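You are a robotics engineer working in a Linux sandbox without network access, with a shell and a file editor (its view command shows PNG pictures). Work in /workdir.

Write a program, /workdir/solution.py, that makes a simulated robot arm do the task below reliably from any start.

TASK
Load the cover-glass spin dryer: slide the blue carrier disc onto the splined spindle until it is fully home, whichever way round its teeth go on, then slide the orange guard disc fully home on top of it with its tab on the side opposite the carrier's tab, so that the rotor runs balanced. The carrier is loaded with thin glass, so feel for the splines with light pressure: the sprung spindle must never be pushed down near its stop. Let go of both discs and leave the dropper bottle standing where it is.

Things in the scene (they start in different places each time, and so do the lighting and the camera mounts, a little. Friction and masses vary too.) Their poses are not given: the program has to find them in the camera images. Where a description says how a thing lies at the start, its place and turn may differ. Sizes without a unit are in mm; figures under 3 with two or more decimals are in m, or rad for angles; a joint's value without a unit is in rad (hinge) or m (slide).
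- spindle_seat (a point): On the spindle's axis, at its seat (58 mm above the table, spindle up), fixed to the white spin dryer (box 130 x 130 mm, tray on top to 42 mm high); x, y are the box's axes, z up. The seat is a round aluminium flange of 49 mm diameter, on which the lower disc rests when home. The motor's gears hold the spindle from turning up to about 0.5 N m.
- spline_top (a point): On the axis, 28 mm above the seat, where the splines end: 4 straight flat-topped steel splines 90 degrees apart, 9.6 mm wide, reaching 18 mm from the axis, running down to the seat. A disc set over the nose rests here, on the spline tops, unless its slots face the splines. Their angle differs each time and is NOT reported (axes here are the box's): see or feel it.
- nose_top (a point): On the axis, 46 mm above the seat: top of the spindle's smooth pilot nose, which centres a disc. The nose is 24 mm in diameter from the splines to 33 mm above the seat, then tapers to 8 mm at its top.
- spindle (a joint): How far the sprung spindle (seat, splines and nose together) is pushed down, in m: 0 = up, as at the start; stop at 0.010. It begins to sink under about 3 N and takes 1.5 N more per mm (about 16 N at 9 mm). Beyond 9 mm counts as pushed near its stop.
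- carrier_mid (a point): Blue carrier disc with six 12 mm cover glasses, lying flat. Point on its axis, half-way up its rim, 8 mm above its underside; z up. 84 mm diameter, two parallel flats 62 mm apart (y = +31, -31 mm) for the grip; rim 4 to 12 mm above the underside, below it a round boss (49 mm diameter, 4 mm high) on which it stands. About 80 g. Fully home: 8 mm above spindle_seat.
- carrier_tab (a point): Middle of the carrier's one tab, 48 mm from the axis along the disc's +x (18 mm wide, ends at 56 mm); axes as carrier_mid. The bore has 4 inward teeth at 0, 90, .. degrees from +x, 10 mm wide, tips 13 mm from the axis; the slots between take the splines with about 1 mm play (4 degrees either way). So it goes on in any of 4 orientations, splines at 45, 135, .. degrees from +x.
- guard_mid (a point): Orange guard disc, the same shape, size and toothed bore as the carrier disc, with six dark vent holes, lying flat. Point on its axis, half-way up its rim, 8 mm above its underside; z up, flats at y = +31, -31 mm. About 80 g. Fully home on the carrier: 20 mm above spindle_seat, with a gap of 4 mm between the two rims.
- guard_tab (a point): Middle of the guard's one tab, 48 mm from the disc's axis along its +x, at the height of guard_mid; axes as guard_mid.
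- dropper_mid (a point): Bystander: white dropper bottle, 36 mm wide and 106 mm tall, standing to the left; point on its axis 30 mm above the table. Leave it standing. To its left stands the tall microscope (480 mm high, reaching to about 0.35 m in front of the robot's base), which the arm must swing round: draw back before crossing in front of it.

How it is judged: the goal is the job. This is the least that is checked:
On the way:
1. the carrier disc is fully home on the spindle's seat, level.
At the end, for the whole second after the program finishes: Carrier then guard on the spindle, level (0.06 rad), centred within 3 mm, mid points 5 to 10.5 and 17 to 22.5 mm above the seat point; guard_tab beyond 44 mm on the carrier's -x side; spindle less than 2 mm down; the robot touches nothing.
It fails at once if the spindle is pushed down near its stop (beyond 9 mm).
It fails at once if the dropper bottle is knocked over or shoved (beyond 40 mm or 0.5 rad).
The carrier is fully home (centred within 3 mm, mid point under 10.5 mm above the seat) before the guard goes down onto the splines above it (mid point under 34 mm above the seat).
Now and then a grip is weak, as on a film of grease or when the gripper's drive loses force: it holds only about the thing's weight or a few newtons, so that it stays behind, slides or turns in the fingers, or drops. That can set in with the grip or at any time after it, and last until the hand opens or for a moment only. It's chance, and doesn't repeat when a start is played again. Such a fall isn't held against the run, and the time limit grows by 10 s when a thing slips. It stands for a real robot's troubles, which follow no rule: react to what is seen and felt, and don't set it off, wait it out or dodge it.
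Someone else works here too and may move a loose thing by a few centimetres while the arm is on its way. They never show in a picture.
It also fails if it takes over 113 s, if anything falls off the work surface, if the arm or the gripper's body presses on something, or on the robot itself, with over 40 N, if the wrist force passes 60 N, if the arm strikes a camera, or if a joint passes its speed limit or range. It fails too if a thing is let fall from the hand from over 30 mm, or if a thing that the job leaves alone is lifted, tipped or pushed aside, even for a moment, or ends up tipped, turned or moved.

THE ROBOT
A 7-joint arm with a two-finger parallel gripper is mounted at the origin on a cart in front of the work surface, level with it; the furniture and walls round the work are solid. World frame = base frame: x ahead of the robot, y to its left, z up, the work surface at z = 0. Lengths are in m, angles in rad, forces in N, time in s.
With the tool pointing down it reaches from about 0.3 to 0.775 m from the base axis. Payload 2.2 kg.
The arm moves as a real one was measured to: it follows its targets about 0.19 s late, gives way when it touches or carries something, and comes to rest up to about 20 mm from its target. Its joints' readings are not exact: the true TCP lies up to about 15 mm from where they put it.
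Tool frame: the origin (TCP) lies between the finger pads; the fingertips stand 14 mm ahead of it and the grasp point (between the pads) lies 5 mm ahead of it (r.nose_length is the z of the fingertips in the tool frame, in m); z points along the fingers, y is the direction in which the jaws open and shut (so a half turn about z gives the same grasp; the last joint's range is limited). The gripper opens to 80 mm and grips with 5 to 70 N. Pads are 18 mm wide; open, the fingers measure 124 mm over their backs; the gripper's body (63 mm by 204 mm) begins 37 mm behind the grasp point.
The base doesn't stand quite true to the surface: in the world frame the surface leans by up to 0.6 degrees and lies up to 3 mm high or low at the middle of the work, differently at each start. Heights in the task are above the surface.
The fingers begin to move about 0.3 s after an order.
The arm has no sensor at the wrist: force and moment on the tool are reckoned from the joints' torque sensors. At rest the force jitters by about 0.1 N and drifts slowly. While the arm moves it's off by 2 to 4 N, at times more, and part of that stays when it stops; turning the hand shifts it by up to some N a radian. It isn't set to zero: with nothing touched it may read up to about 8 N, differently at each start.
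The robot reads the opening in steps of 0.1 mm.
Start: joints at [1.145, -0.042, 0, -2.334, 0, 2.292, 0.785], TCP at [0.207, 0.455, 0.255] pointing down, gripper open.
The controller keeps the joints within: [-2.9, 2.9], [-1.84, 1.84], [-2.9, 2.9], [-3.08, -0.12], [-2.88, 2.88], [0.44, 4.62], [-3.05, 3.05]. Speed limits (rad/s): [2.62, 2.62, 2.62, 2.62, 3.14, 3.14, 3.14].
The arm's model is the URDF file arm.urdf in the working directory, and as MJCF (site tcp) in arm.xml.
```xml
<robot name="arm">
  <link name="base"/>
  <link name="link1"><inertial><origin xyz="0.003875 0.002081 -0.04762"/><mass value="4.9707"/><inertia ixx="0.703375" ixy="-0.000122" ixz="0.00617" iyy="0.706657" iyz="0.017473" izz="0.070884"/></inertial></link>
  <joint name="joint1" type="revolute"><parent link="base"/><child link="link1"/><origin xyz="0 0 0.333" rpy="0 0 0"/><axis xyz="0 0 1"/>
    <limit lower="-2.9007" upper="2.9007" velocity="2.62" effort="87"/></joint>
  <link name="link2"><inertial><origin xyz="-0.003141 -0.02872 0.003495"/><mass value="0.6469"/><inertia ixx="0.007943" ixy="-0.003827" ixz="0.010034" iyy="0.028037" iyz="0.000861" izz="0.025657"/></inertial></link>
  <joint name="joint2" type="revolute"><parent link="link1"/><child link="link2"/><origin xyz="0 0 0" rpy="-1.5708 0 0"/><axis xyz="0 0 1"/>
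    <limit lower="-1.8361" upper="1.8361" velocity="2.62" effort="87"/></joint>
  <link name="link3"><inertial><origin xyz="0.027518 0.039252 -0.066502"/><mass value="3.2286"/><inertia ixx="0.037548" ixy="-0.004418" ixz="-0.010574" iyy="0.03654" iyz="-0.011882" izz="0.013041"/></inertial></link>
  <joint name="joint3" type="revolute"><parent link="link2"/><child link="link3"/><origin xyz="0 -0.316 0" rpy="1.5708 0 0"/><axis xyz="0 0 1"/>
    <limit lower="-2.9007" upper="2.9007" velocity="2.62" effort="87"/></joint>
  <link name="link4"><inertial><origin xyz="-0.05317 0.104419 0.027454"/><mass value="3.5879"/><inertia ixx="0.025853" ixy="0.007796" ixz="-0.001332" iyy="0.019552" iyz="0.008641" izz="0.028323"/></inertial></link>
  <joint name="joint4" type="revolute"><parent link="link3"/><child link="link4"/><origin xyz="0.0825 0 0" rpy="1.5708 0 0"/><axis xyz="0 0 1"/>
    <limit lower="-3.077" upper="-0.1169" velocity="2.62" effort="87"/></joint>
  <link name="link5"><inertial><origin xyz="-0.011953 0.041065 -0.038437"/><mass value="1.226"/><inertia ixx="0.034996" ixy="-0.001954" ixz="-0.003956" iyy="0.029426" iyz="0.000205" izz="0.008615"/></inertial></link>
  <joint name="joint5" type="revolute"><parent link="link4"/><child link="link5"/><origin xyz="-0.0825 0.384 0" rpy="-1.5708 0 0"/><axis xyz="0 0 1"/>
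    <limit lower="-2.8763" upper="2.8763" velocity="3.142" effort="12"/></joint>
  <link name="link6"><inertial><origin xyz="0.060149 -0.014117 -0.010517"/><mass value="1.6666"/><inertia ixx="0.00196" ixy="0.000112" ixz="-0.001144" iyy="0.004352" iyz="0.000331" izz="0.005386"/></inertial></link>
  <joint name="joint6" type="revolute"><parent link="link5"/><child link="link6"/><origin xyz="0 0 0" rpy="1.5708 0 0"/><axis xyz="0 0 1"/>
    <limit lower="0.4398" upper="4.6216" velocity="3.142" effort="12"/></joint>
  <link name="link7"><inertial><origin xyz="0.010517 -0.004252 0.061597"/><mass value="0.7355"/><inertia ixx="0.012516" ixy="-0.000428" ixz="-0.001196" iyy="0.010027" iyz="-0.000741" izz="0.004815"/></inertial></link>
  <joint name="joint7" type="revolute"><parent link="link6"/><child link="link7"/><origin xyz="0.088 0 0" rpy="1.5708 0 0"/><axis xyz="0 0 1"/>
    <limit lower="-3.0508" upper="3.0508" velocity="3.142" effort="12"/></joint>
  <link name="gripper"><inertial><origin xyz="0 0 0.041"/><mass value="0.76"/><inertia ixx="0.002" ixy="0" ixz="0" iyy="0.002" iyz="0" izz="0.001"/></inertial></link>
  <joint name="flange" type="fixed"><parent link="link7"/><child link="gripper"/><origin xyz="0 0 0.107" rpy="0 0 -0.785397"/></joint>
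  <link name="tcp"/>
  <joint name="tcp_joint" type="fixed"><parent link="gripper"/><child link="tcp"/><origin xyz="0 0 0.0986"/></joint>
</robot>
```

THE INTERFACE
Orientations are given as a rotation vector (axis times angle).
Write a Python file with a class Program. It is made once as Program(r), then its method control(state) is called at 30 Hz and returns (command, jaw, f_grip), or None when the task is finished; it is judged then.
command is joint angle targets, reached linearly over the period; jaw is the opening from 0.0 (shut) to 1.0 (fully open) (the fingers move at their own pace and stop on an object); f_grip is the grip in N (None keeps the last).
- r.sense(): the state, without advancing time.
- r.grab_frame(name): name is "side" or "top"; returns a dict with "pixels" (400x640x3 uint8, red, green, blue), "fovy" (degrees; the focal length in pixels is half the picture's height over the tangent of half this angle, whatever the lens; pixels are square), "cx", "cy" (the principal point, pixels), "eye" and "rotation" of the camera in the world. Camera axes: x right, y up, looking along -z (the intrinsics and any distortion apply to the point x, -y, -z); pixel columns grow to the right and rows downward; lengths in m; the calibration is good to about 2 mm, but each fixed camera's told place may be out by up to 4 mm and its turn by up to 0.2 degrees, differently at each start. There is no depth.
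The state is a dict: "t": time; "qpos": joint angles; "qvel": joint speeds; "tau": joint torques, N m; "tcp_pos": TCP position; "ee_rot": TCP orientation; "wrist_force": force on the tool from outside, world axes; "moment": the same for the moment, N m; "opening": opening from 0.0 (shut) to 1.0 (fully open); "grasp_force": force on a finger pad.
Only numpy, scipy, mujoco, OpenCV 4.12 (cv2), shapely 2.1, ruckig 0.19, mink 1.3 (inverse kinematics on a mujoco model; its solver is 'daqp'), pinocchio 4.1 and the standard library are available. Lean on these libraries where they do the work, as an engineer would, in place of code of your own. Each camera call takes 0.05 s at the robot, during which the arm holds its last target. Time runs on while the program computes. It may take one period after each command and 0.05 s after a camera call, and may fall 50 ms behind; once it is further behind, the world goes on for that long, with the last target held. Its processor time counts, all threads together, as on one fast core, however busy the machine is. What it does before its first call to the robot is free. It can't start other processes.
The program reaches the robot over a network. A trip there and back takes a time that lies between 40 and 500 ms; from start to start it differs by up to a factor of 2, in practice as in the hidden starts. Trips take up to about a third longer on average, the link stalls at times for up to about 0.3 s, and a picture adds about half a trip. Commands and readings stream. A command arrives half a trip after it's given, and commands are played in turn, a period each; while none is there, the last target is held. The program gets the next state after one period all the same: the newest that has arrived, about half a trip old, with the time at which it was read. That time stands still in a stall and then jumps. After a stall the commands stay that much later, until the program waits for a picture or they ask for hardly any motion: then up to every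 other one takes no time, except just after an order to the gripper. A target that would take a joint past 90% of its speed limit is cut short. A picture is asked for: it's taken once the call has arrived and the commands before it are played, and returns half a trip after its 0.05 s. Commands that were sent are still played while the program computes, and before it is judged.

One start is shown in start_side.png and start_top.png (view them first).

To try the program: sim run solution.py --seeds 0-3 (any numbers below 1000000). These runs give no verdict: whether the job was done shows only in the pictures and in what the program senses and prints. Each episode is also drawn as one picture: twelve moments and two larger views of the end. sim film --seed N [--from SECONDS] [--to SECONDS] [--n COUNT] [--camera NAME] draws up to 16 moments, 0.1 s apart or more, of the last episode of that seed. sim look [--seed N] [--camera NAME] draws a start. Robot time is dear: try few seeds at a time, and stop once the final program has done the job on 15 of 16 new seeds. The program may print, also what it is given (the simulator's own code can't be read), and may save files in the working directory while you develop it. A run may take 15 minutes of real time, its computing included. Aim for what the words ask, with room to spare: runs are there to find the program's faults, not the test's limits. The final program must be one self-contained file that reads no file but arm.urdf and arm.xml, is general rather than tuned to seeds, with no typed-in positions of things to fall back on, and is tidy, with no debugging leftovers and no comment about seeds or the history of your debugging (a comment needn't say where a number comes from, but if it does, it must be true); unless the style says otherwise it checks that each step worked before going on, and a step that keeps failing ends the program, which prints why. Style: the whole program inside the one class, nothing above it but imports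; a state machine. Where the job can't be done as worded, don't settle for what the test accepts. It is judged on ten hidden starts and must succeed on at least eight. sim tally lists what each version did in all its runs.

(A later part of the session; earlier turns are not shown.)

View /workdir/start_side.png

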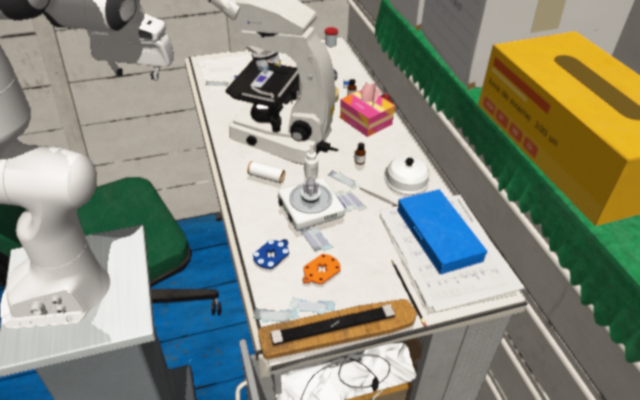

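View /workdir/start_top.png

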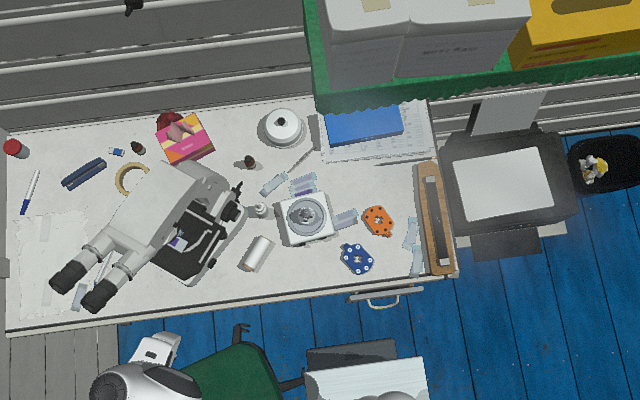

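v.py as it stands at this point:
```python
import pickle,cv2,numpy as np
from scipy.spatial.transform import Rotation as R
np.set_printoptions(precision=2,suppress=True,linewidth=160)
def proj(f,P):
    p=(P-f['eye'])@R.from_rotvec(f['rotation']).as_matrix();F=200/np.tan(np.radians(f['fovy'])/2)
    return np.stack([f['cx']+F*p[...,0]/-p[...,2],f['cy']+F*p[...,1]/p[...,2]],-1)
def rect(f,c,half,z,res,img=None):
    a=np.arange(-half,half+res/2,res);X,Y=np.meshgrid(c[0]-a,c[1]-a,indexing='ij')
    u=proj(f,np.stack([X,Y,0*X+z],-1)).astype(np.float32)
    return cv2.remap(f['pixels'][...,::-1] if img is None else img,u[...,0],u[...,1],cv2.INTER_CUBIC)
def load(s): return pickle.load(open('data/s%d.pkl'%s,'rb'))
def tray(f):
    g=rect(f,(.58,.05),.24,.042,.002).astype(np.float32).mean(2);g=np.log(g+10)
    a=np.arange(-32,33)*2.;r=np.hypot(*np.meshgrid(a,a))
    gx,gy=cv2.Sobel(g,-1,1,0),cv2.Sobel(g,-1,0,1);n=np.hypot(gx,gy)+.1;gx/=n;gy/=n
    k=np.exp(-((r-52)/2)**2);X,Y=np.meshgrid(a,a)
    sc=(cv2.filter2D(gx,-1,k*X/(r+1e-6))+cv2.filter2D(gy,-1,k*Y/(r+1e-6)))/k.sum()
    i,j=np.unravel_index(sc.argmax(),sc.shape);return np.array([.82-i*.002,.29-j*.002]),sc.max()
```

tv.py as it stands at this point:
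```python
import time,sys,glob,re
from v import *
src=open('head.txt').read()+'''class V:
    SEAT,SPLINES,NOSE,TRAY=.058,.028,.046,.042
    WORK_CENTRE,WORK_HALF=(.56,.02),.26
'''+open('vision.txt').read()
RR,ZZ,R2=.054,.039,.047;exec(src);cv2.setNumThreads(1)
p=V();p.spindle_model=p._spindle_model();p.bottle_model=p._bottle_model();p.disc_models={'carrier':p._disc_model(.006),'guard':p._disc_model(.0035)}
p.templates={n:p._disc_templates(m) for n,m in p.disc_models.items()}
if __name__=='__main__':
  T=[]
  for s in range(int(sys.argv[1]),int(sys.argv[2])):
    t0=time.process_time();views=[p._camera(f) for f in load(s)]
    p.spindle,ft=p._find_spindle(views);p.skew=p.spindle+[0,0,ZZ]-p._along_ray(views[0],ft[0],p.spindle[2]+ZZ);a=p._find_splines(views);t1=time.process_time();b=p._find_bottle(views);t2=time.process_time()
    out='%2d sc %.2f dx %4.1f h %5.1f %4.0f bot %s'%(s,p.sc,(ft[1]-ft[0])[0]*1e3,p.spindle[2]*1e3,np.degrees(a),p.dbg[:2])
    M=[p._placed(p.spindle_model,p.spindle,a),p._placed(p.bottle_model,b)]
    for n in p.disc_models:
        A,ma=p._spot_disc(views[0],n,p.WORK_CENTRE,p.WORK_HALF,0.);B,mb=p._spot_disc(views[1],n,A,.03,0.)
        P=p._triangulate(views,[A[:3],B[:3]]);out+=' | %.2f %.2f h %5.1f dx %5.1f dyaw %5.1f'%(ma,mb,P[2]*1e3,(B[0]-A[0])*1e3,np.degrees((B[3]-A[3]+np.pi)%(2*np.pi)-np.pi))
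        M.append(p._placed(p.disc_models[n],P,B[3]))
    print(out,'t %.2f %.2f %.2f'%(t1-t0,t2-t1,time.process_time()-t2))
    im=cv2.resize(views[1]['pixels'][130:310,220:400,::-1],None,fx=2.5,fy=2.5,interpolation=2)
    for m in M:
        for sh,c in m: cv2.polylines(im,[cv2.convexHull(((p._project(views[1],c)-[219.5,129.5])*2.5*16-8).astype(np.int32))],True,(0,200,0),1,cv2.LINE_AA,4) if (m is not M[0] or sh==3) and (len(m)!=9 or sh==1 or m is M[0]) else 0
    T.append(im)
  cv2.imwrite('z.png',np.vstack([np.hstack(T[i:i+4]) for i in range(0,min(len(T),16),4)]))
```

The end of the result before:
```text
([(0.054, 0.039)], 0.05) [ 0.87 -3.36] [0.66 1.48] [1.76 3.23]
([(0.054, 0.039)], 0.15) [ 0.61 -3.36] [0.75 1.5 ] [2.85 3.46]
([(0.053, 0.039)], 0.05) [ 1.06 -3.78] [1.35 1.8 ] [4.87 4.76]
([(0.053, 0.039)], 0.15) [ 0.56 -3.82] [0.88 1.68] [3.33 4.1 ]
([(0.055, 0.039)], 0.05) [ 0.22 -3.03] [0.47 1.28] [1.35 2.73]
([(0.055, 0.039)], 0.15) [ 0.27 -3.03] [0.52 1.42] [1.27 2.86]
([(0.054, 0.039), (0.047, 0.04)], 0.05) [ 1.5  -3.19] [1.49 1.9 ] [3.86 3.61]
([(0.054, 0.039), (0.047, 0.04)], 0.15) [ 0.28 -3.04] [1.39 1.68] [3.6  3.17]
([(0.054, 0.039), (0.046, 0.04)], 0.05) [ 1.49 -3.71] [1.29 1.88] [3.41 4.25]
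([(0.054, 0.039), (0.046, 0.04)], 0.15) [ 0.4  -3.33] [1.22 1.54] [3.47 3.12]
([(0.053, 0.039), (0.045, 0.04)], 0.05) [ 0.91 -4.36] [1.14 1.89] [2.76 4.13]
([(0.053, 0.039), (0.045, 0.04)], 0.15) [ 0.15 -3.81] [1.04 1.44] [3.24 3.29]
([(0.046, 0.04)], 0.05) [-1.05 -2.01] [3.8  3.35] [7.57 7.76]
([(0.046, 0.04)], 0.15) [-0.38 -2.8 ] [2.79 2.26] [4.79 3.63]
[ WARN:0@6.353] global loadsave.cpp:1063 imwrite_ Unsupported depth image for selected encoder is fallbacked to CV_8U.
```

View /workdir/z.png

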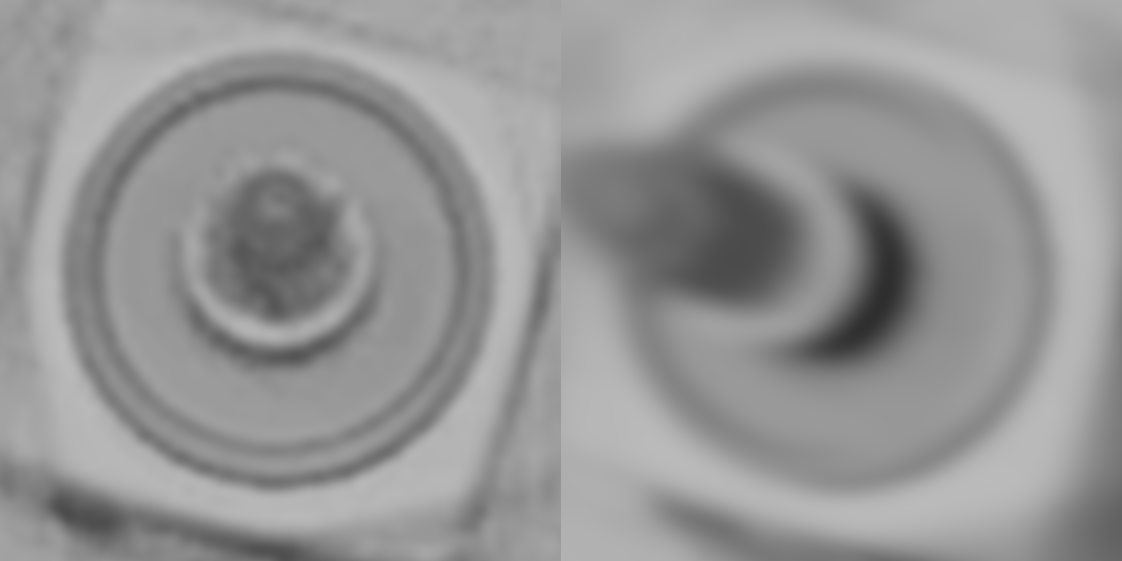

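```bash
cd /workdir; python - <<'E'
s=open('vision.txt').read()
a=s.index('    def _best_place');b=s.index('    # ------------------------------------------------------------------ shape')
s=s[:a]+'''    def _best_place(self, cam, curves, centre, half, step):
        """Where in a level square the curves match the edges best, and their score there."""
        places = self._grid(centre, half, step, centre[2]).reshape(-1, 3)
        score = self._edge_score(cam, curves, places)
        weight = (score - score.max() + 0.06).clip(0) * (np.linalg.norm(places - places[score.argmax()], axis=1) < 0.005)
        return weight @ places / weight.sum(), score.max()

'''+s[b:]
a=s.index('    def _bottle_model');b=s.index('    def _paint')
s=s[:a]+'''    def _hand_model(self, state, grow=0.0):
        """Fingers and body (shade 2) and the black pads (shade 1), where the arm's state puts them."""
        inner, tip = state["opening"] * self.JAW_SPAN / 2, self.r.nose_length
        width = (-0.009 - grow, 0.009 + grow)
        model = []
        for side in (-1, 1):
            pad = self._block(width, side * np.array([inner - grow, inner + 0.008 + grow]), (tip - 0.018, tip + grow))
            root = self._block(width, side * np.array([inner + 0.004 - grow, inner + 0.022 + grow]), (-0.032, -0.02))
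            model += [(2, np.vstack([root, pad + [0, side * 0.003, -0.003]])), (1, pad)]
        model.append((2, self._block((-0.028 - grow, 0.028 + grow), (-0.102 - grow, 0.102 + grow), (-0.11, grow - 0.032))))
        turn = Rotation.from_rotvec(state["ee_rot"]).as_matrix()
        return [(shade, corners @ turn.T + state["tcp_pos"] + self.offset) for shade, corners in model]

    def _screens(self, state):
        """What may hide a disc from the side camera: the hand and, if it stands in front, the bottle."""
        screens = [(1, corners) for _, corners in self._hand_model(state, grow=0.004)]
        if self.bottle[1] < state["tcp_pos"][1]:
            screens.append((1, self._drum([0.021, 0.021, 0.006], [0.0, 0.06, 0.108]) + self.bottle))
        return screens

'''+s[b:]
a=s.index('    def _find_spindle');b=s.index('    def _find_splines')
s=s[:a]+'''    def _find_spindle(self, views):
        """The foot of the spindle's axis, from the tray's rim, and the shift that puts the top camera right."""
        rims = [self._circle(0.055, self.TRAY_RIM, 48), self._circle(0.047, self.TRAY_RIM, 24)]
        centre, half, seen = np.r_[self.WORK_CENTRE, 0.0], self.WORK_HALF, []
        for cam in views:
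            centre, _ = self._best_place(cam, rims, centre, half, 0.003)
            foot, score = self._best_place(cam, rims[:1], centre, 0.006, 0.0005)
            if score < 0.3:
                return None
            seen.append(foot + [0, 0, self.TRAY_RIM])
            half = 0.027
        tray = self._triangulate(views, seen)
        return tray - [0, 0, self.TRAY_RIM], tray - self._along_ray(views[0], seen[0], tray[2])

'''+s[b:]
a=s.index('        found = []\n        for _ in range(8)');b=s.index('    def _spot_disc')
s=s[:a]+'''        table = np.median(self._plan_view(top, top["grey"], self.WORK_CENTRE, 0.15, 0.0, 0.01)[0])
        found = []
        for _ in range(10):
            centre, in_top = self._best_place(top, rings, places[score.argmax()], 0.003, 0.001)
            score[np.linalg.norm(places - centre, axis=1) < 0.025] = -1
            foot, in_side = self._best_place(side, flanks + rings, centre, 0.004, 0.002)
            whiteness = self._plan_view(top, top["grey"], centre, 0.012, centre[2] + 0.06, 0.002)[0].mean() / table
            found.append((in_top + in_side + min(whiteness, 0.8), foot))
        score, foot = max(found, key=lambda f: f[0])
        return foot if score > 1.1 else None

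'''+s[b:]
s=s.replace("return (np.array([x, y, z, yaw]), misfit) if contrast > 0.4 else None","return np.array([x, y, z, yaw, 0.0, 0.0]), misfit if contrast > 0.4 else 1.0")
s=s.replace("(x, y, z, yaw) and its misfit, or None.","its pose and the misfit.")
s=s.replace('''    def _disc_templates''','''    def _find_disc(self, views, name):
        """The pose of a disc lying on the table, or None."""
        in_top, top_misfit = self._spot_disc(views[0], name, self.WORK_CENTRE, self.WORK_HALF, self.spindle[2])
        in_side, side_misfit = self._spot_disc(views[1], name, in_top, 0.012, self.spindle[2])
        if max(top_misfit, side_misfit) > self.MISFIT:
            return None
        return np.r_[self._triangulate(views, [in_top[:3], in_side[:3]]), in_top[3:]]

    def _find_fallen_disc(self, views, name):
        """The pose of a disc that may lie anywhere, also raised or tilted, or None."""
        top, side = views
        in_top, _ = self._spot_disc(top, name, self.WORK_CENTRE, self.WORK_HALF, self.spindle[2] + 0.03)

        def build(p):
            return self._placed(self.disc_models[name], p[:3], *p[3:])

        def cost(p):
            residual, shades = self._comparer(side, name, build(p), 5)(build(p))
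            return residual @ residual + (shades[0] < 0.2)

        heights = self.spindle[2] + np.arange(0.0, 0.11, 0.006)
        guess = min((np.r_[self._along_ray(top, in_top[:3], z), in_top[3:]] for z in heights), key=cost)
        fits = [self._fit(views, name, build, guess + [0, 0, 0, turn, 0, 0], [0.001] * 3 + [0.04] * 3, 7, rounds=20)
                for turn in (0.0, np.pi)]
        pose, misfit, contrast = min(fits, key=lambda fit: fit[1])
        return pose if misfit < self.MISFIT and contrast > 0.4 else None

    def _find_pads(self, cam, state):
        """The level shift from where the hand is believed to be to where its pads are seen, or None."""
        hand = self._hand_model(state)
        shifts = self._grid((0.0, 0.0), 0.036, 0.0015, 0.0).reshape(-1, 3)
        bright = cv2.GaussianBlur(np.log(cam["pixels"].max(2).astype(np.float32) + 10), (3, 3), 0.8)
        score = sum(cv2.remap(bright, self._project(cam, shifts + corners.mean(0)).astype(np.float32)[None],
                              None, cv2.INTER_LINEAR)[0] for shade, corners in hand if shade == 1)

        def build(p):
            return self._placed(hand, np.r_[p, 0.0])

        guess = shifts[score.argmin(), :2]
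        pads = [solid for solid in build(guess) if solid[0] == 1]
        shift, misfit, contrast = self._fit([dict(cam, bright=bright)], "bright", build, guess, [0.001] * 2, 3, around=pads)
        return np.r_[shift, 0.0] if contrast < -0.4 and misfit < 0.6 else None

    def _disc_templates''')
s=s.replace("margin, hidden=(), rounds=12):","margin, hidden=(), rounds=12, around=None):").replace("self._comparer(cam, channel, build(guess), margin, hidden)","self._comparer(cam, channel, around or build(guess), margin, hidden)")
open('vision.txt','w').write(s)
E
cat > main.txt <<'E'
class Program:
    """Loads the spin dryer: the carrier, then the guard with its tab opposite, onto the splined spindle.

    A state machine. Each state is a generator that yields once per control period and returns the next state:

        survey -> calibrate -> approach -> grasp -> carry -> insert -> release -> verify -> approach / done

    set_down (the disc shifted in the fingers) and recover (it fell or is not home) lead back to approach.

    Places are kept in the side camera's frame, since that camera also sees the hand; `offset` takes the arm's
    readings there. A pose is (x, y, z, yaw, pitch, roll); a disc's origin is the middle of its underside.
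    """

    class Failure(Exception):
        """The job cannot go on."""

    PERIOD = 1 / 30
    MAX_TRIES = 4

    # The things (m)
    SEAT, SPLINES, NOSE = 0.058, 0.028, 0.046       # seat above the table; spline tops and nose above the seat
    TRAY_RIM = 0.037
    HOME = {"carrier": 0.0, "guard": 0.012}         # underside above the seat
    FLATS = 0.062
    SPRING_PRELOAD, SPRING_RATE = 3.0, 1500.0       # N, N/m

    # Vision
    WORK_CENTRE, WORK_HALF = (0.56, 0.02), 0.26     # the square that is searched
    MISFIT = 0.55                                   # largest unexplained share of a picture in a valid fit

    # The arm: its controller's stiffness and its joints' friction, fitted to logged motions
    JOINT_STIFFNESS = np.array([40.0, 30.0, 50.0, 25.0, 35.0, 25.0, 10.0])
    FLANGE_STIFFNESS = np.array([400.0, 400.0, 400.0, 15.0, 15.0, 15.0])
    FRICTION = np.array([0.70, 1.05, 0.65, 0.80, 0.68, 0.76, 0.44])
    SHOULDER_SAG = 0.03                             # share of the gravity torque that joint 2 lacks
    JAW_SPAN, GRIP = 0.080, 40.0
    WRIST_LIMIT = 2.93

    # Motion
    PARK = np.array([0.21, 0.27, 0.27])             # drawn back from the microscope, out of both cameras' way
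    GATE = np.array([0.34, 0.02, 0.22])             # between there and the work
    TRAVEL = 0.128                                  # fingertips or disc above the table: clears bottle and spindle
    LEAD = 0.012                                    # most the target may be below a hand that feels its way: 8 N

    def __init__(self, r):
        cv2.setNumThreads(1)
        self.r = r
        self.model = mujoco.MjModel.from_xml_path("arm.xml")
        self.arm = mink.Configuration(self.model)
        self.tool_task = mink.FrameTask("tcp", "site", position_cost=1.0, orientation_cost=1.0)
        self.elbow_task = mink.PostureTask(self.model, cost=[0, 0, 0.3, 0, 0, 0, 0])
        self.elbow_task.set_target(np.zeros(7))

        self.spindle_model = self._spindle_model()
        self.disc_models = {"carrier": self._disc_model(0.006), "guard": self._disc_model(0.0035)}
        self.templates = {name: self._disc_templates(model) for name, model in self.disc_models.items()}

        self.state = self.target = self.running = None
        self.history = []                           # (time, TCP height, force, moment about z) of recent readings
        self.sliding = np.zeros(7)                  # the way each joint last moved, -1 to 1
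        self.trim = np.zeros(7)                     # torque that takes out what error is left at rest
        self.zero = np.zeros(4)                     # force and moment about z read with nothing touched
        self.offset = np.zeros(3)
        self.jaw = 1.0

        self.name = "carrier"                       # the disc being loaded
        self.tries = {}
        self.discs, self.table_places = {}, {}
        self.spindle = self.bottle = self.top_shift = self.facing = None
        self.clear_yaw = self.load_yaw = None       # hand yaws at the spindle: clearest of the bottle; on the splines
        self.carrier_tab = None                     # direction of the loaded carrier's tab
        self.held = self.flip = None                # the disc's origin in the hand (z up); its yaw less the hand's
        self.aim = np.zeros(3)                      # where the held disc was seen, less where it was expected
        self.seated = None

    def control(self, state):
        self._read(state)
        if self.running is None:
            self.arm.update(state["qpos"])
            self.target = np.r_[state["tcp_pos"], self._yaw(state), 0.0, 0.0]
            self.running = self._machine()
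        try:
            next(self.running)
        except StopIteration:
            return None
        return self._joint_command(), self.jaw, self.GRIP

    def _machine(self):
        step = self._survey
        try:
            while step is not None:
                step = yield from step()
            print("Both discs are home, with their tabs opposite.")
        except self.Failure as why:
            print(f"Stopped in {step.__name__.strip('_')}: {why}")

    def _retry(self, why):
        """Count a setback; the same one too often ends the program."""
        why = f"{self.name}: {why}"
        self.tries[why] = self.tries.get(why, 0) + 1
        if self.tries[why] >= self.MAX_TRIES:
            raise self.Failure(f"{why} ({self.MAX_TRIES} times)")
        print(f"{self.state['t']:.1f} s, {why}")

    # ------------------------------------------------------------------ states

    def _survey(self):
        """Find everything from the start pose, then swing round the microscope."""
        views = [self._look("top"), self._look("side")]
        found = self._find_spindle(views)
        if found is None:
            self._retry("the spin dryer is not seen")
            return self._survey
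        self.spindle, self.top_shift = found
        views[0]["eye"] = views[0]["eye"] + self.top_shift
        self.bottle = self._find_bottle(views)
        self.discs = {name: self._find_disc(views, name) for name in self.HOME}
        if self.bottle is None or any(pose is None for pose in self.discs.values()):
            self._retry("a disc or the bottle is not seen")
            return self._survey
        self.table_places = dict(self.discs)

        self.facing = self._bearing(self.spindle - views[1]["eye"])
        to_bottle = self.bottle - self.spindle
        near = np.linalg.norm(to_bottle) < 0.16
        self.clear_yaw = self._nearest(self._bearing(to_bottle), self.facing, np.pi) if near else self.facing
        self.load_yaw = self._nearest(self._find_splines(views) + np.pi / 4, self.clear_yaw, np.pi / 2)
        self.free_spot = self._choose_free_spot(views[0])
        yield from self._move(self.PARK, self.facing, through=True)
        yield from self._move(self.GATE, through=True)
        return self._calibrate

    def _calibrate(self):
        """Touch the bare table and look at the pads there: that gives the error of the arm's readings."""
        spot, yaw = self.free_spot[:3], self.free_spot[3]
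        tips = np.array([0, 0, self.r.nose_length])
        yield from self._move(spot + tips + [0, 0, self.TRAVEL + 0.02], yaw, through=True)
        yield from self._move(spot + tips + [0, 0, 0.03])
        yield from self._rest()
        touched = yield from self._press(spot[2] - 0.025, speed=0.025, lead=0.016)
        reading = self.state["tcp_pos"][2]
        self.target[2] = reading + self.offset[2] + 0.003
        yield from self._wait(0.3)
        self._shift_frame([0, 0, spot[2] + tips[2] - reading - self.offset[2]])
        shift = self._find_pads(self._look("side"), self.state) if touched else None
        if shift is not None:
            self._shift_frame(shift)
        yield from self._rise()
        if shift is None:
            self._retry("the pads are not seen" if touched else "the table is not felt")
            return self._calibrate
        return self._approach

    def _approach(self):
        """Hover over the disc and look again, since it may have been moved."""
        disc = self.discs[self.name]
        hand = self._plan_grasp(disc)
        yield from self._move(np.r_[hand[:2], self._travel_height()], hand[3], through=True)
        if not self._on_table(disc):
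            return self._grasp
        yield from self._move(hand[:3] + [0, 0, 0.075])
        yield from self._wait(0.25)
        seen, misfit = self._spot_disc(self._look("side"), self.name, disc, 0.06, disc[2], self._screens(self.state))
        if misfit > self.MISFIT:
            self._retry("not seen where it lay")
            return self._recover
        turned = self._nearest(seen[3] - disc[3], 0.0, np.pi)
        moved = np.linalg.norm(seen[:2] - disc[:2])
        if moved > 0.004 or abs(turned) > 0.08:
            seen[3] = disc[3] + turned
            self.discs[self.name] = self.table_places[self.name] = seen
        if moved > 0.015 or abs(turned) > 0.25:
            self._retry("it has been moved")
            yield from self._rise()
            return self._approach
        return self._grasp

    def _grasp(self):
        """Straddle the flats, feel for the table, lift the fingertips just clear of it and grip."""
        disc = self.discs[self.name]
        hand = self._plan_grasp(disc)
        up = Rotation.from_euler("xyz", hand[:2:-1]).apply([0, 0, 1])
        yield from self._move(hand[:3] + 0.024 * up, *hand[3:])
        yield from self._settle()
        if self._on_table(disc):
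            touched = yield from self._press(hand[2] - 0.015)
            if not touched or self._position()[2] > hand[2] + 0.007:
                self._retry("a finger landed on something" if touched else "the table is not felt")
                yield from self._rise()
                return self._approach
            underside = self._position()[2] - self.r.nose_length
            self.target[2] = self._position()[2] + 0.002
        else:
            yield from self._move(hand[:3] + 0.002 * up, speed=0.03)
            underside = disc[2]
        yield from self._wait(0.15)
        self.jaw = 0.0
        yield from self._wait_until(lambda: self.state["grasp_force"] > 0.7 * self.GRIP, 1.6)
        if not self._holding():
            self._retry("the grip missed")
            return self._recover
        centre = np.r_[disc[:2], underside] - self._position()
        self.held = Rotation.from_euler("xyz", self.target[:2:-1]).inv().apply(centre) * [1, 0, 1]
        return self._carry

    def _carry(self):
        """Bring the disc over the spindle, check how it sits in the fingers and line it up."""
        self.aim = np.zeros(3)
        above = self.spindle + [0, 0, self.SEAT + self.NOSE + 0.014]
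        view_yaw = np.clip(self.load_yaw, self.facing - 0.5, self.facing + 0.5)
        yield from self._move(self.target[:3] + [0, 0, 0.015], speed=0.08, through=True)
        yield from self._rise(abort=self._dropped)
        if self._holding():
            yield from self._move(self._hand_for(above + [0, 0, 0.008], view_yaw), view_yaw, abort=self._dropped)
            yield from self._wait(0.4)
        cam = self._look("side")
        if self._dropped():
            self._retry("it slipped out of the fingers")
            return self._recover

        expected, yaw = self._disc_position(), self._yaw(self.state) + self.flip

        def build(p):
            return self._placed(self.disc_models[self.name], expected + [p[0], p[1], 0.0], yaw, p[2])

        screens = self._screens(self.state)
        fit, misfit, contrast = self._fit([cam], self.name, build, np.zeros(3), [0.001, 0.001, 0.04], 7, screens)
        if misfit > self.MISFIT or contrast < 0.4 or np.hypot(*fit[:2]) > 0.008 or abs(fit[2]) > 0.15:
            self._retry("it has shifted in the fingers")
            return self._set_down
        self.aim = np.r_[fit[:2], 0.0]
        yield from self._move(self._hand_for(above, self.load_yaw), self.load_yaw)
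        yield from self._settle()
        return self._insert

    def _insert(self):
        """Lower the disc under light pressure; where it rests on the spline tops, turn it until it drops in."""
        home = self.HOME[self.name]
        floor = self._hand_for(self.spindle + [0, 0, self.SEAT + home - 0.016], self.load_yaw)[2]
        sweeps = [self.load_yaw + 0.17, self.load_yaw - 0.17]
        if self.name == "carrier":
            sweeps += [self.clear_yaw - 0.85, self.clear_yaw + 0.85]
        else:
            sweeps += [self.load_yaw + 0.35, self.load_yaw - 0.35]
        for _ in range(7):
            touched = yield from self._press(floor, abort=self._dropped)
            height = self._height_on_spindle()
            if self._dropped() or not touched:
                self._retry("it slid in the fingers on the spindle")
                return self._release
            if height < home + 0.005:
                return self._release
            yield from self._ease_sideways()
            if abs(height - self.SPLINES) < 0.005:
                yield from self._feel_for_slots(sweeps)
                if not sweeps:
                    break
        if self._height_on_spindle() < self.SPLINES - 0.005:
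            return self._release
        self._retry("it does not go down the spindle")
        yield from self._rise()
        return self._set_down

    def _release(self):
        """Take the pressure off, let go and lift the hand clear."""
        self.seated = np.r_[self._disc_position()[:2], self.spindle[2]], self._yaw(self.state)
        self.target[:3] = self._position()
        self.target[2] += self._sink() / 2
        yield from self._open()
        yield from self._move(np.r_[self.target[:2], self._travel_height() + 0.045])
        return self._verify

    def _verify(self):
        """Check in the picture that the disc is home, and the guard's tab opposite the carrier's."""
        yield from self._wait(0.2)
        cam = self._look("side")
        place, yaw = self.seated
        seat = self.spindle + [0, 0, self.SEAT]
        screens = self._screens(self.state) + [(1, self._drum([0.019, 0.019, 0.006], [0.014, 0.03, 0.047]) + seat)]

        def build(p):
            return self._placed(self.disc_models[self.name], seat + [p[0], 0.0, p[1]], p[2])

        fits = [self._fit([cam], self.name, build, [0.0, height, yaw + self.flip], [0.001, 0.001, 0.03], 7, screens)
                for height in (self.HOME[self.name], self.SPLINES)]
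        (aside, height, tab), misfit, contrast = min(fits, key=lambda fit: fit[1])
        if misfit > self.MISFIT or contrast < 0.4 or abs(aside) > 0.006 or abs(height - self.HOME[self.name]) > 0.006:
            self._retry("not home after letting go")
            return self._recover
        if abs(self._nearest(tab - self.flip - yaw, 0.0, 2 * np.pi)) < 0.1:
            tab = yaw + self.flip
            if np.linalg.norm(place - self.spindle) < 0.006:
                self.spindle = place
        return self._loaded(tab)

    def _set_down(self):
        """Put the disc back on the table, to grip it afresh."""
        place = self.table_places[self.name]
        yaw = self._reachable(self._nearest(place[3], self.target[3], np.pi), place)
        hand = self._hand_for(place[:3], yaw)
        yield from self._rise()
        yield from self._move(np.r_[hand[:2], self.target[2]], yaw, abort=self._dropped)
        if self._dropped():
            return self._recover
        yield from self._move(hand + [0, 0, 0.03])
        yield from self._rest()
        yield from self._press(hand[2] - 0.015)
        self.target[2] = self._position()[2]
        yield from self._open()
        yield from self._rise()
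        self.discs[self.name] = np.r_[place[:3], yaw + self.flip, 0.0, 0.0]
        return self._approach

    def _recover(self):
        """Get out of both cameras' way and find out where the disc has ended up."""
        yield from self._open()
        yield from self._rise()
        yield from self._move(self.GATE, self.facing, through=True)
        yield from self._move(self.PARK)
        views = [self._look("top"), self._look("side")]
        views[0]["eye"] = views[0]["eye"] + self.top_shift
        disc = self._find_fallen_disc(views, self.name)
        if disc is None:
            self._retry("it is nowhere to be seen")
            return self._recover
        tilt = np.hypot(*disc[4:])
        on_axis = np.linalg.norm(disc[:2] - self.spindle[:2]) < 0.008
        if on_axis and abs(disc[2] - self.spindle[2] - self.SEAT - self.HOME[self.name]) < 0.006:
            following = self._loaded(disc[3])
            if following is None:
                return None
        elif tilt > 0.7:
            raise self.Failure(f"the {self.name} lies too steeply to be gripped")
        else:
            if tilt < 0.12:
                disc[4:] = 0.0
            if self._on_table(disc):
                self.table_places[self.name] = disc
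            self.discs[self.name] = disc
        yield from self._move(self.GATE, through=True)
        return self._approach

    def _loaded(self, tab):
        """The state that follows once the present disc is seen home with its tab in this direction."""
        if self.name == "guard":
            if np.cos(tab - self.carrier_tab) > -0.9:
                raise self.Failure("the guard is home, but its tab is not opposite the carrier's")
            return None
        self.name, self.carrier_tab = "guard", tab
        self.load_yaw = self._nearest(tab, self.load_yaw, np.pi)
        return self._approach

    # ------------------------------------------------------------------ planning

    @staticmethod
    def _bearing(vector):
        return np.arctan2(vector[1], vector[0])

    @staticmethod
    def _nearest(angle, to, period):
        """The angle, give or take whole periods, that is nearest to another."""
        return to + (angle - to + period / 2) % period - period / 2

    def _reachable(self, yaw, place):
        """The nearest yaw that the last joint can give the hand at this place."""
        middle = self._bearing(place) + np.pi / 4
        return np.clip(self._nearest(yaw, middle, 2 * np.pi), middle - self.WRIST_LIMIT, middle + self.WRIST_LIMIT)

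    def _on_table(self, disc):
        return disc[2] < self.spindle[2] + 0.012 and not disc[4:].any()

    def _travel_height(self):
        return self.spindle[2] + self.TRAVEL + self.r.nose_length

    @staticmethod
    def _footprint(place, yaw, half_x, half_y):
        outline = affinity.rotate(box(-half_x, -half_y, half_x, half_y), yaw, use_radians=True)
        return affinity.translate(outline, *place[:2])

    def _clearance(self, place, yaw):
        """Room between the body of a hand that is down at the table and the bottle or the spindle."""
        body = self._footprint(place, yaw, 0.0315, 0.102)
        return min(body.distance(Point(self.bottle[:2])) - 0.018, body.distance(Point(self.spindle[:2])) - 0.0245)

    def _choose_free_spot(self, top):
        """A bare place near the discs where the open hand, facing the side camera, can touch the table."""
        middle = (self.discs["carrier"][:3] + self.discs["guard"][:3] + self.spindle) / 3
        step = 0.003
        plan, places = self._plan_view(top, cv2.medianBlur(top["grey"], 3), middle, 0.3, middle[2], step)
        clutter = np.abs(np.log((plan + 10) / (np.median(plan[60:140, 60:140]) + 10))).clip(0.1, 0.8) - 0.1
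        clutter = cv2.blur(clutter, (round(0.19 / step), round(0.11 / step)))
        options = []
        for spot, mess in zip(places[30:171:5, 30:171:5].reshape(-1, 3), clutter[30:171:5, 30:171:5].ravel()):
            if not 0.4 < np.hypot(*spot[:2]) < 0.68:
                continue
            fingers = self._footprint(spot, self.facing, 0.009, 0.062)
            room = min(self._clearance(spot, self.facing), fingers.distance(Point(self.spindle[:2])) - 0.092,
                       *(fingers.distance(Point(disc[:2])) - 0.056 for disc in self.discs.values()))
            options.append((10 * min(room, 0.04) - 2 * mess - 0.5 * np.linalg.norm(spot - middle), spot))
        return np.r_[max(options, key=lambda option: option[0])[1], self.facing]

    def _plan_grasp(self, disc):
        """The hand's pose with its fingertips level with the disc's underside. Sets which way round it grips."""
        if self.name == "guard":
            self.flip = np.pi * (np.cos(self.carrier_tab - self.load_yaw) > 0)
        else:
            self.flip = np.pi * (np.cos(disc[3] - self.load_yaw) < 0)
        yaw = self._reachable(disc[3] - self.flip, disc)
        axes = Rotation.from_euler("xyz", disc[:2:-1]).as_matrix()
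        places = [disc[:3] + axes @ [shift, 0.0, self.r.nose_length] for shift in (0, -0.006, 0.006, -0.012, 0.012)]
        place = max(places, key=lambda p: round(min(self._clearance(p, yaw), 0.012), 3))
        return np.r_[place, yaw, disc[4:] * np.cos(self.flip)]

    def _hand_for(self, place, yaw):
        """Where the upright hand must be for the held disc to be at this place."""
        return place - self.aim - Rotation.from_euler("z", yaw).apply(self.held)

    # ------------------------------------------------------------------ sensing

    def _read(self, state):
        self.state = state
        if not self.history or state["t"] > self.history[-1][0]:
            self.history.append(np.r_[state["t"], state["tcp_pos"][2], state["wrist_force"], state["moment"][2]])
            del self.history[:-60]

    def _recent(self, seconds):
        """The readings back to the newest one that is at least this old."""
        rows = np.array(self.history)
        return rows[max(np.searchsorted(rows[:, 0], rows[-1, 0] - seconds, side="right") - 1, 0):]

    def _look(self, camera):
        frame = self.r.grab_frame(camera)
        self._read(self.r.sense())
        return self._camera(frame)

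    def _position(self):
        return self.state["tcp_pos"] + self.offset

    def _yaw(self, state):
        heading = self._bearing(Rotation.from_rotvec(state["ee_rot"]).apply([1, 0, 0]))
        return self._nearest(heading, state["qpos"][0] + np.pi / 4 - state["qpos"][6], 2 * np.pi)

    def _load(self):
        """Force on the hand and moment about z, beyond what was read at the last rest."""
        return self._recent(0.1)[:, 2:].mean(0) - self.zero

    def _sink(self):
        """How far the present force pushes the spindle down."""
        return max(self._load()[2] - self.SPRING_PRELOAD, 0.0) / self.SPRING_RATE

    def _disc_position(self):
        turn = Rotation.from_rotvec(self.state["ee_rot"])
        return self._position() + self.aim + turn.apply(self.held * [1, -1, -1])

    def _height_on_spindle(self):
        """The held disc's underside above the seat."""
        return self._disc_position()[2] + self._sink() - self.spindle[2] - self.SEAT

    def _holding(self):
        return abs(self.state["opening"] * self.JAW_SPAN - self.FLATS) < 0.004

    def _dropped(self):
        return not self._holding()

    # ------------------------------------------------------------------ motion

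    def _stiffness(self):
        jacobian = np.zeros((6, 7))
        mujoco.mj_jacBody(self.model, self.arm.data, jacobian[:3], jacobian[3:], self.model.body("gripper").id)
        return np.diag(self.JOINT_STIFFNESS) + jacobian.T * self.FLANGE_STIFFNESS @ jacobian

    def _joint_command(self):
        """Joint angles for the target, set ahead by what the soft controller loses to friction and gravity."""
        turn = Rotation.from_euler("xyz", self.target[:2:-1]) * Rotation.from_euler("x", np.pi)
        self.tool_task.set_target(mink.SE3.from_rotation_and_translation(
            mink.SO3.from_matrix(turn.as_matrix()), self.target[:3] - self.offset))
        before = self.arm.q.copy()
        for _ in range(2):
            self.arm.integrate_inplace(mink.solve_ik(self.arm, [self.tool_task, self.elbow_task], 1.0, "daqp", 1e-8), 1.0)
        self.sliding = np.clip(self.sliding + np.clip((self.arm.q - before) / 0.001, -0.7, 0.7), -1, 1)
        mujoco.mj_forward(self.model, self.arm.data)
        torque = self.FRICTION * self.sliding + self.trim
        torque[1] += self.SHOULDER_SAG * self.arm.data.qfrc_bias[1]
        return self.arm.q + np.linalg.solve(self._stiffness(), torque)

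    def _shift_frame(self, shift):
        """Correct the offset without moving the arm."""
        self.offset = self.offset + shift
        self.target[:3] += shift

    def _wait(self, seconds):
        for _ in range(round(seconds / self.PERIOD)):
            yield

    def _wait_until(self, condition, seconds):
        for _ in range(round(seconds / self.PERIOD)):
            if condition():
                return True
            yield
        return False

    def _move(self, place, yaw=None, pitch=0.0, roll=0.0, speed=0.35, abort=None, through=False):
        """Move the target along a straight line; without a yaw the hand keeps its orientation."""
        goal = np.r_[place, self.target[3:] if yaw is None else (yaw, pitch, roll)]
        if np.linalg.norm(goal[:3] - self.target[:3]) > 0.1:
            self.trim = np.zeros(7)
        planner, given, output = Ruckig(6, self.PERIOD), InputParameter(6), OutputParameter(6)
        given.synchronization = Synchronization.Phase
        given.current_position, given.target_position = self.target.tolist(), goal.tolist()
        given.max_velocity = [speed] * 3 + [1.7, 0.7, 0.7]
        given.max_acceleration = [1.0] * 3 + [5.0] * 3
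        given.max_jerk = [7.0] * 3 + [35.0] * 3
        result = Result.Working
        while result == Result.Working:
            if abort and abort():
                return
            result = planner.update(given, output)
            output.pass_to_input(given)
            self.target = np.array(output.new_position)
            yield

    def _rise(self, abort=None):
        """Straight up to the height at which the hand clears everything, and upright."""
        yield from self._move(np.r_[self.target[:2], max(self.target[2], self._travel_height())], abort=abort)
        if self.target[4:].any():
            yield from self._move(self.target[:3], self.target[3], abort=abort)

    def _open(self):
        self.jaw = 1.0
        yield from self._wait_until(lambda: self.state["opening"] > 0.9, 2.0)

    def _rest(self):
        """Wait until the arm is seen to have stopped, and take the force there as zero."""
        yield from self._wait(0.55)
        yield from self._wait_until(lambda: np.abs(self.state["qvel"]).max() < 0.012
                                    and np.ptp(self._recent(0.1)[:, 1]) < 0.0003
                                    and np.linalg.norm(self._position() - self.target[:3]) < 0.012, 1.5)
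        self.zero = self._recent(0.1)[:, 2:].mean(0)

    def _settle(self):
        """Come to rest on the target, trimming the joints that friction has stopped short of it."""
        yield from self._rest()
        for _ in range(2):
            error = self.arm.q - self.state["qpos"]
            if np.linalg.norm((self._position() - self.target[:3])[:2]) < 0.0018 and np.abs(error).max() < 0.015:
                return
            self.trim += 0.8 * np.abs(self.sliding) * (self._stiffness() @ error)
            self.sliding = np.where(np.abs(error) > 0.001, np.sign(error), self.sliding)
            yield from self._wait(0.15)
            yield from self._rest()

    def _press(self, floor, speed=0.018, lead=LEAD, abort=None):
        """Go down until something stops the hand (True) or the target has reached the floor (False).

        The target is never more than `lead` below the hand, which bounds the force whatever the link does.
        """
        start = pressed = self.state["t"]
        while not (abort and abort()):
            now, height, force = self.state["t"], self._position()[2], self._load()[2]
            lowest = max(floor, height - lead)
            if force < 7.0:
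                self.target[2] = max(self.target[2] - speed * self.PERIOD, min(lowest, self.target[2]))
            if self.target[2] > lowest + 0.0005 and force < 7.0:
                pressed = now
            if now > start + 0.8 and force > 4.5 and np.ptp(self._recent(0.25)[:, 1]) < 0.0012:
                return True
            if now > pressed + 0.8 and np.ptp(self._recent(0.5)[:, 1]) < 0.0005:
                return height - self.target[2] > 0.005
            yield
        return False

    def _ease_sideways(self):
        """Move the target the way the spindle pushes and turns the disc."""
        load = self._load()
        push = np.linalg.norm(load[:2])
        shift = load[:2] / push * min(push / 800.0, 0.004) if push > 2.0 else np.zeros(2)
        turn = np.sign(load[3]) * 0.025 if abs(load[3]) > 0.12 else 0.0
        yield from self._move(self.target[:3] + np.r_[shift, 0.0], self.target[3] + turn, speed=0.03)

    def _feel_for_slots(self, sweeps):
        """Turn the disc on the spline tops through the listed yaws, using them up, until it sinks in."""
        resting = self._height_on_spindle()
        self.target[2] = self._position()[2] - 0.009
        while sweeps and self._holding():
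            way = np.sign(sweeps[0] - self.target[3])
            self.target[3] += way * 0.17 * self.PERIOD
            if way * (sweeps[0] - self.target[3]) <= 0:
                del sweeps[0]
            if self._disc_position()[2] - self.spindle[2] - self.SEAT < resting - 0.005 or self._load()[2] < 1.0 \
                    or abs(self._load()[3]) > 0.3:
                self.target[3] = self._yaw(self.state) - (0.03 * way if abs(self._load()[3]) > 0.15 else 0.0)
                return
            yield

E
sed -i 's/Result, Ruckig/Result, Ruckig, Synchronization/' head.txt
cat head.txt main.txt vision.txt | sed 's/, through=True//; s/, through=False//' > solution.py
cat > dbg.txt <<'E'

import pickle
Base=Program
class Program(Base):
    def __init__(s,r):
        super().__init__(r); s.L=[]; s.FR=[]; s.cur=''; s.key=None
    def P(s,*a): print('%5.1f'%s.state['t'],*a)
    def _machine(s):
        step=s._survey
        try:
            while step is not None:
                s.cur=step.__name__; s.P(s.name,s.cur)
                step=yield from step()
                if s.cur=='_survey': s.P('spindle',mm(s.spindle),'bottle',mm(s.bottle),'load',np.degrees([s.load_yaw,s.clear_yaw]).round(),'spot',mm(s.free_spot[:3]),'clr',[round(1e3*s._clearance(d,d[3])) for d in s.discs.values()])
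                if s.cur=='_calibrate': s.P('  offset',mm(s.offset))
                if s.cur=='_grasp' and s.held is not None: s.P('  held',mm(s.held),'lat',mm(Rotation.from_euler('z',-s.target[3]).apply(s._position()-s.discs[s.name][:3]))[1],'open',round(s.state['opening']*80,1),'gf',round(s.state['grasp_force']))
                if s.cur=='_insert': s.P('  seated-spindle',mm(s._disc_position()-s.spindle)[:2],'yaw-load',np.degrees(s._yaw(s.state)-s.load_yaw).round(1))
            s.P('DONE')
        except s.Failure as why: s.P('FAIL',why)
    def _look(s,c):
        cam=super()._look(c); s.FR.append((s.cur,c,{k:cam[k] for k in('pixels','fovy','cx','cy','eye','rotation')},s.state,s.offset.copy()))
        if s.key is None: s.key='data/r_%d.pkl'%(cam['eye'][0]*1e7); print('KEY',s.key)
        return cam
    def _fit(s,cams,ch,*a,**k):
        r=super()._fit(cams,ch,*a,**k)
        if s.cur!='_survey' and (r[1]<.45 or s.cur not in('_approach',)): s.P('  fit',(r[0]*1e3).round(1),round(r[1],2),round(float(r[2]),2))
        s.FR[-1]=s.FR[-1][:5]+(a[0](r[0]),r[1]) if len(s.FR[-1])==5 or r[1]<s.FR[-1][6] else s.FR[-1]
        return r
    def _rest(s):
        yield from super()._rest(); s.P('  rest',mm(s._position()-s.target[:3]),np.abs(s.arm.q-s.state['qpos']).max().round(3))
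    def _press(s,*a,**k):
        r=yield from super()._press(*a,**k)
        s.P('  press',r,'load',s._load().round(2),'err',mm(s._position()-s.target[:3]),'h',round(1e3*(s._height_on_spindle() if s.cur=='_insert' else s._position()[2]-.0136-s.discs[s.name][2]),1)); return r
    def control(s,st):
        c=super().control(st)
        s.L.append(dict(st,target=s.target.copy(),offset=s.offset.copy(),cur=s.cur,zero=s.zero.copy(),yaw=s._yaw(st)))
        if c is None or len(s.L)%300==0 and st['t']>95: pickle.dump((s.L,s.FR),open(s.key,'wb'))
        return c
def mm(x): return (np.asarray(x)*1e3).round(1)
E
cat > go.sh <<'E'
cat solution.py dbg.txt $2 > dev.py; sim run dev.py --seeds $1 > last.log 2>&1
python - <<'P'
import re,os
for blk in re.split(r'(?m)^(?=seed \d+:)',open('last.log').read()):
    m=re.match(r'seed (\d+):.*?KEY (\S+)',blk,re.S)
    if m and os.path.exists(m[2]): os.rename(m[2],'data/run%s.pkl'%m[1])
P
cat last.log
E
cat > tv.py <<'E'
import time,sys
from v import *
from solution import Program
class RR:
    nose_length=.0136
    def grab_frame(s,n): return s.F[n=='side']
    def sense(s): return dict(t=0.,tcp_pos=np.zeros(3),wrist_force=np.zeros(3),moment=np.zeros(3))
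r=RR();p=Program(r)
if __name__=='__main__':
  T=[]
  for s in range(int(sys.argv[1]),int(sys.argv[2])):
    r.F=load(s);p.tries={};p.target=np.zeros(6);t0=time.process_time();g=p._survey();next(g)
    print(s,'t%.2f'%(time.process_time()-t0),'load',np.degrees([p.load_yaw,p.clear_yaw]).round(),'clr',[round(1e3*p._clearance(d,d[3])) for d in p.discs.values()],'bot-sp',round(np.linalg.norm(p.bottle-p.spindle)*1e3))
    cam=p._camera(r.F[0]);cam['eye']=cam['eye']+p.top_shift;c=np.array([.56,.02]);res=.002;im=rect(cam,c,.26,.0,res)
    px=lambda P:np.array([(c[1]+.26-P[1])/res,(c[0]+.26-P[0])/res]).astype(int)
    for hx,hy in((.009,.062),(.0315,.102)): cv2.polylines(im,[np.array([px(q) for q in p._footprint(p.free_spot,p.free_spot[3],hx,hy).exterior.coords])],True,(0,0,255))
    cv2.circle(im,px(p.bottle),13,(0,200,0));cv2.putText(im,str(s),(5,20),0,.6,(0,0,255),2);T.append(im)
  cv2.imwrite('z.png',np.vstack([np.hstack(T[i:i+8]) for i in range(0,len(T),8)]))
E
python tv.py 0 24
```

View /workdir/z.png

```text
0 t0.49 load [99. 91.] clr [85, 27] bot-sp 137
1 t0.53 load [3. 5.] clr [130, 3] bot-sp 146
2 t0.57 load [-17.  11.] clr [66, 111] bot-sp 133
3 t0.47 load [57. 68.] clr [47, 191] bot-sp 169
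4 t0.52 load [ 83. 106.] clr [70, 139] bot-sp 138
5 t0.42 load [43. 79.] clr [46, 167] bot-sp 120
6 t0.44 load [129.  93.] clr [59, 5] bot-sp 143
7 t0.46 load [151. 107.] clr [67, 80] bot-sp 123
8 t0.53 load [45. 70.] clr [62, 118] bot-sp 203
9 t0.50 load [123. 100.] clr [102, 48] bot-sp 133
10 t0.48 load [77. 94.] clr [35, 110] bot-sp 118
11 t0.52 load [39. 70.] clr [87, 73] bot-sp 376
12 t0.48 load [63. 72.] clr [187, 31] bot-sp 192
13 t0.46 load [43. 70.] clr [6, 176] bot-sp 178
14 t0.50 load [115.  94.] clr [117, 40] bot-sp 139
15 t0.54 load [79. 60.] clr [74, 92] bot-sp 120
16 t0.64 load [97. 87.] clr [99, 44] bot-sp 137
17 t0.60 load [57. 72.] clr [95, 74] bot-sp 195
18 t0.48 load [115. 102.] clr [3, 19] bot-sp 135
19 t0.45 load [55. 96.] clr [153, 47] bot-sp 111
20 t0.45 load [101.  70.] clr [73, 32] bot-sp 290
21 t0.46 load [ 85. 104.] clr [49, 100] bot-sp 131
22 t0.46 load [93. 69.] clr [45, 28] bot-sp 139
23 t0.47 load [89. 91.] clr [116, 121] bot-sp 145
```

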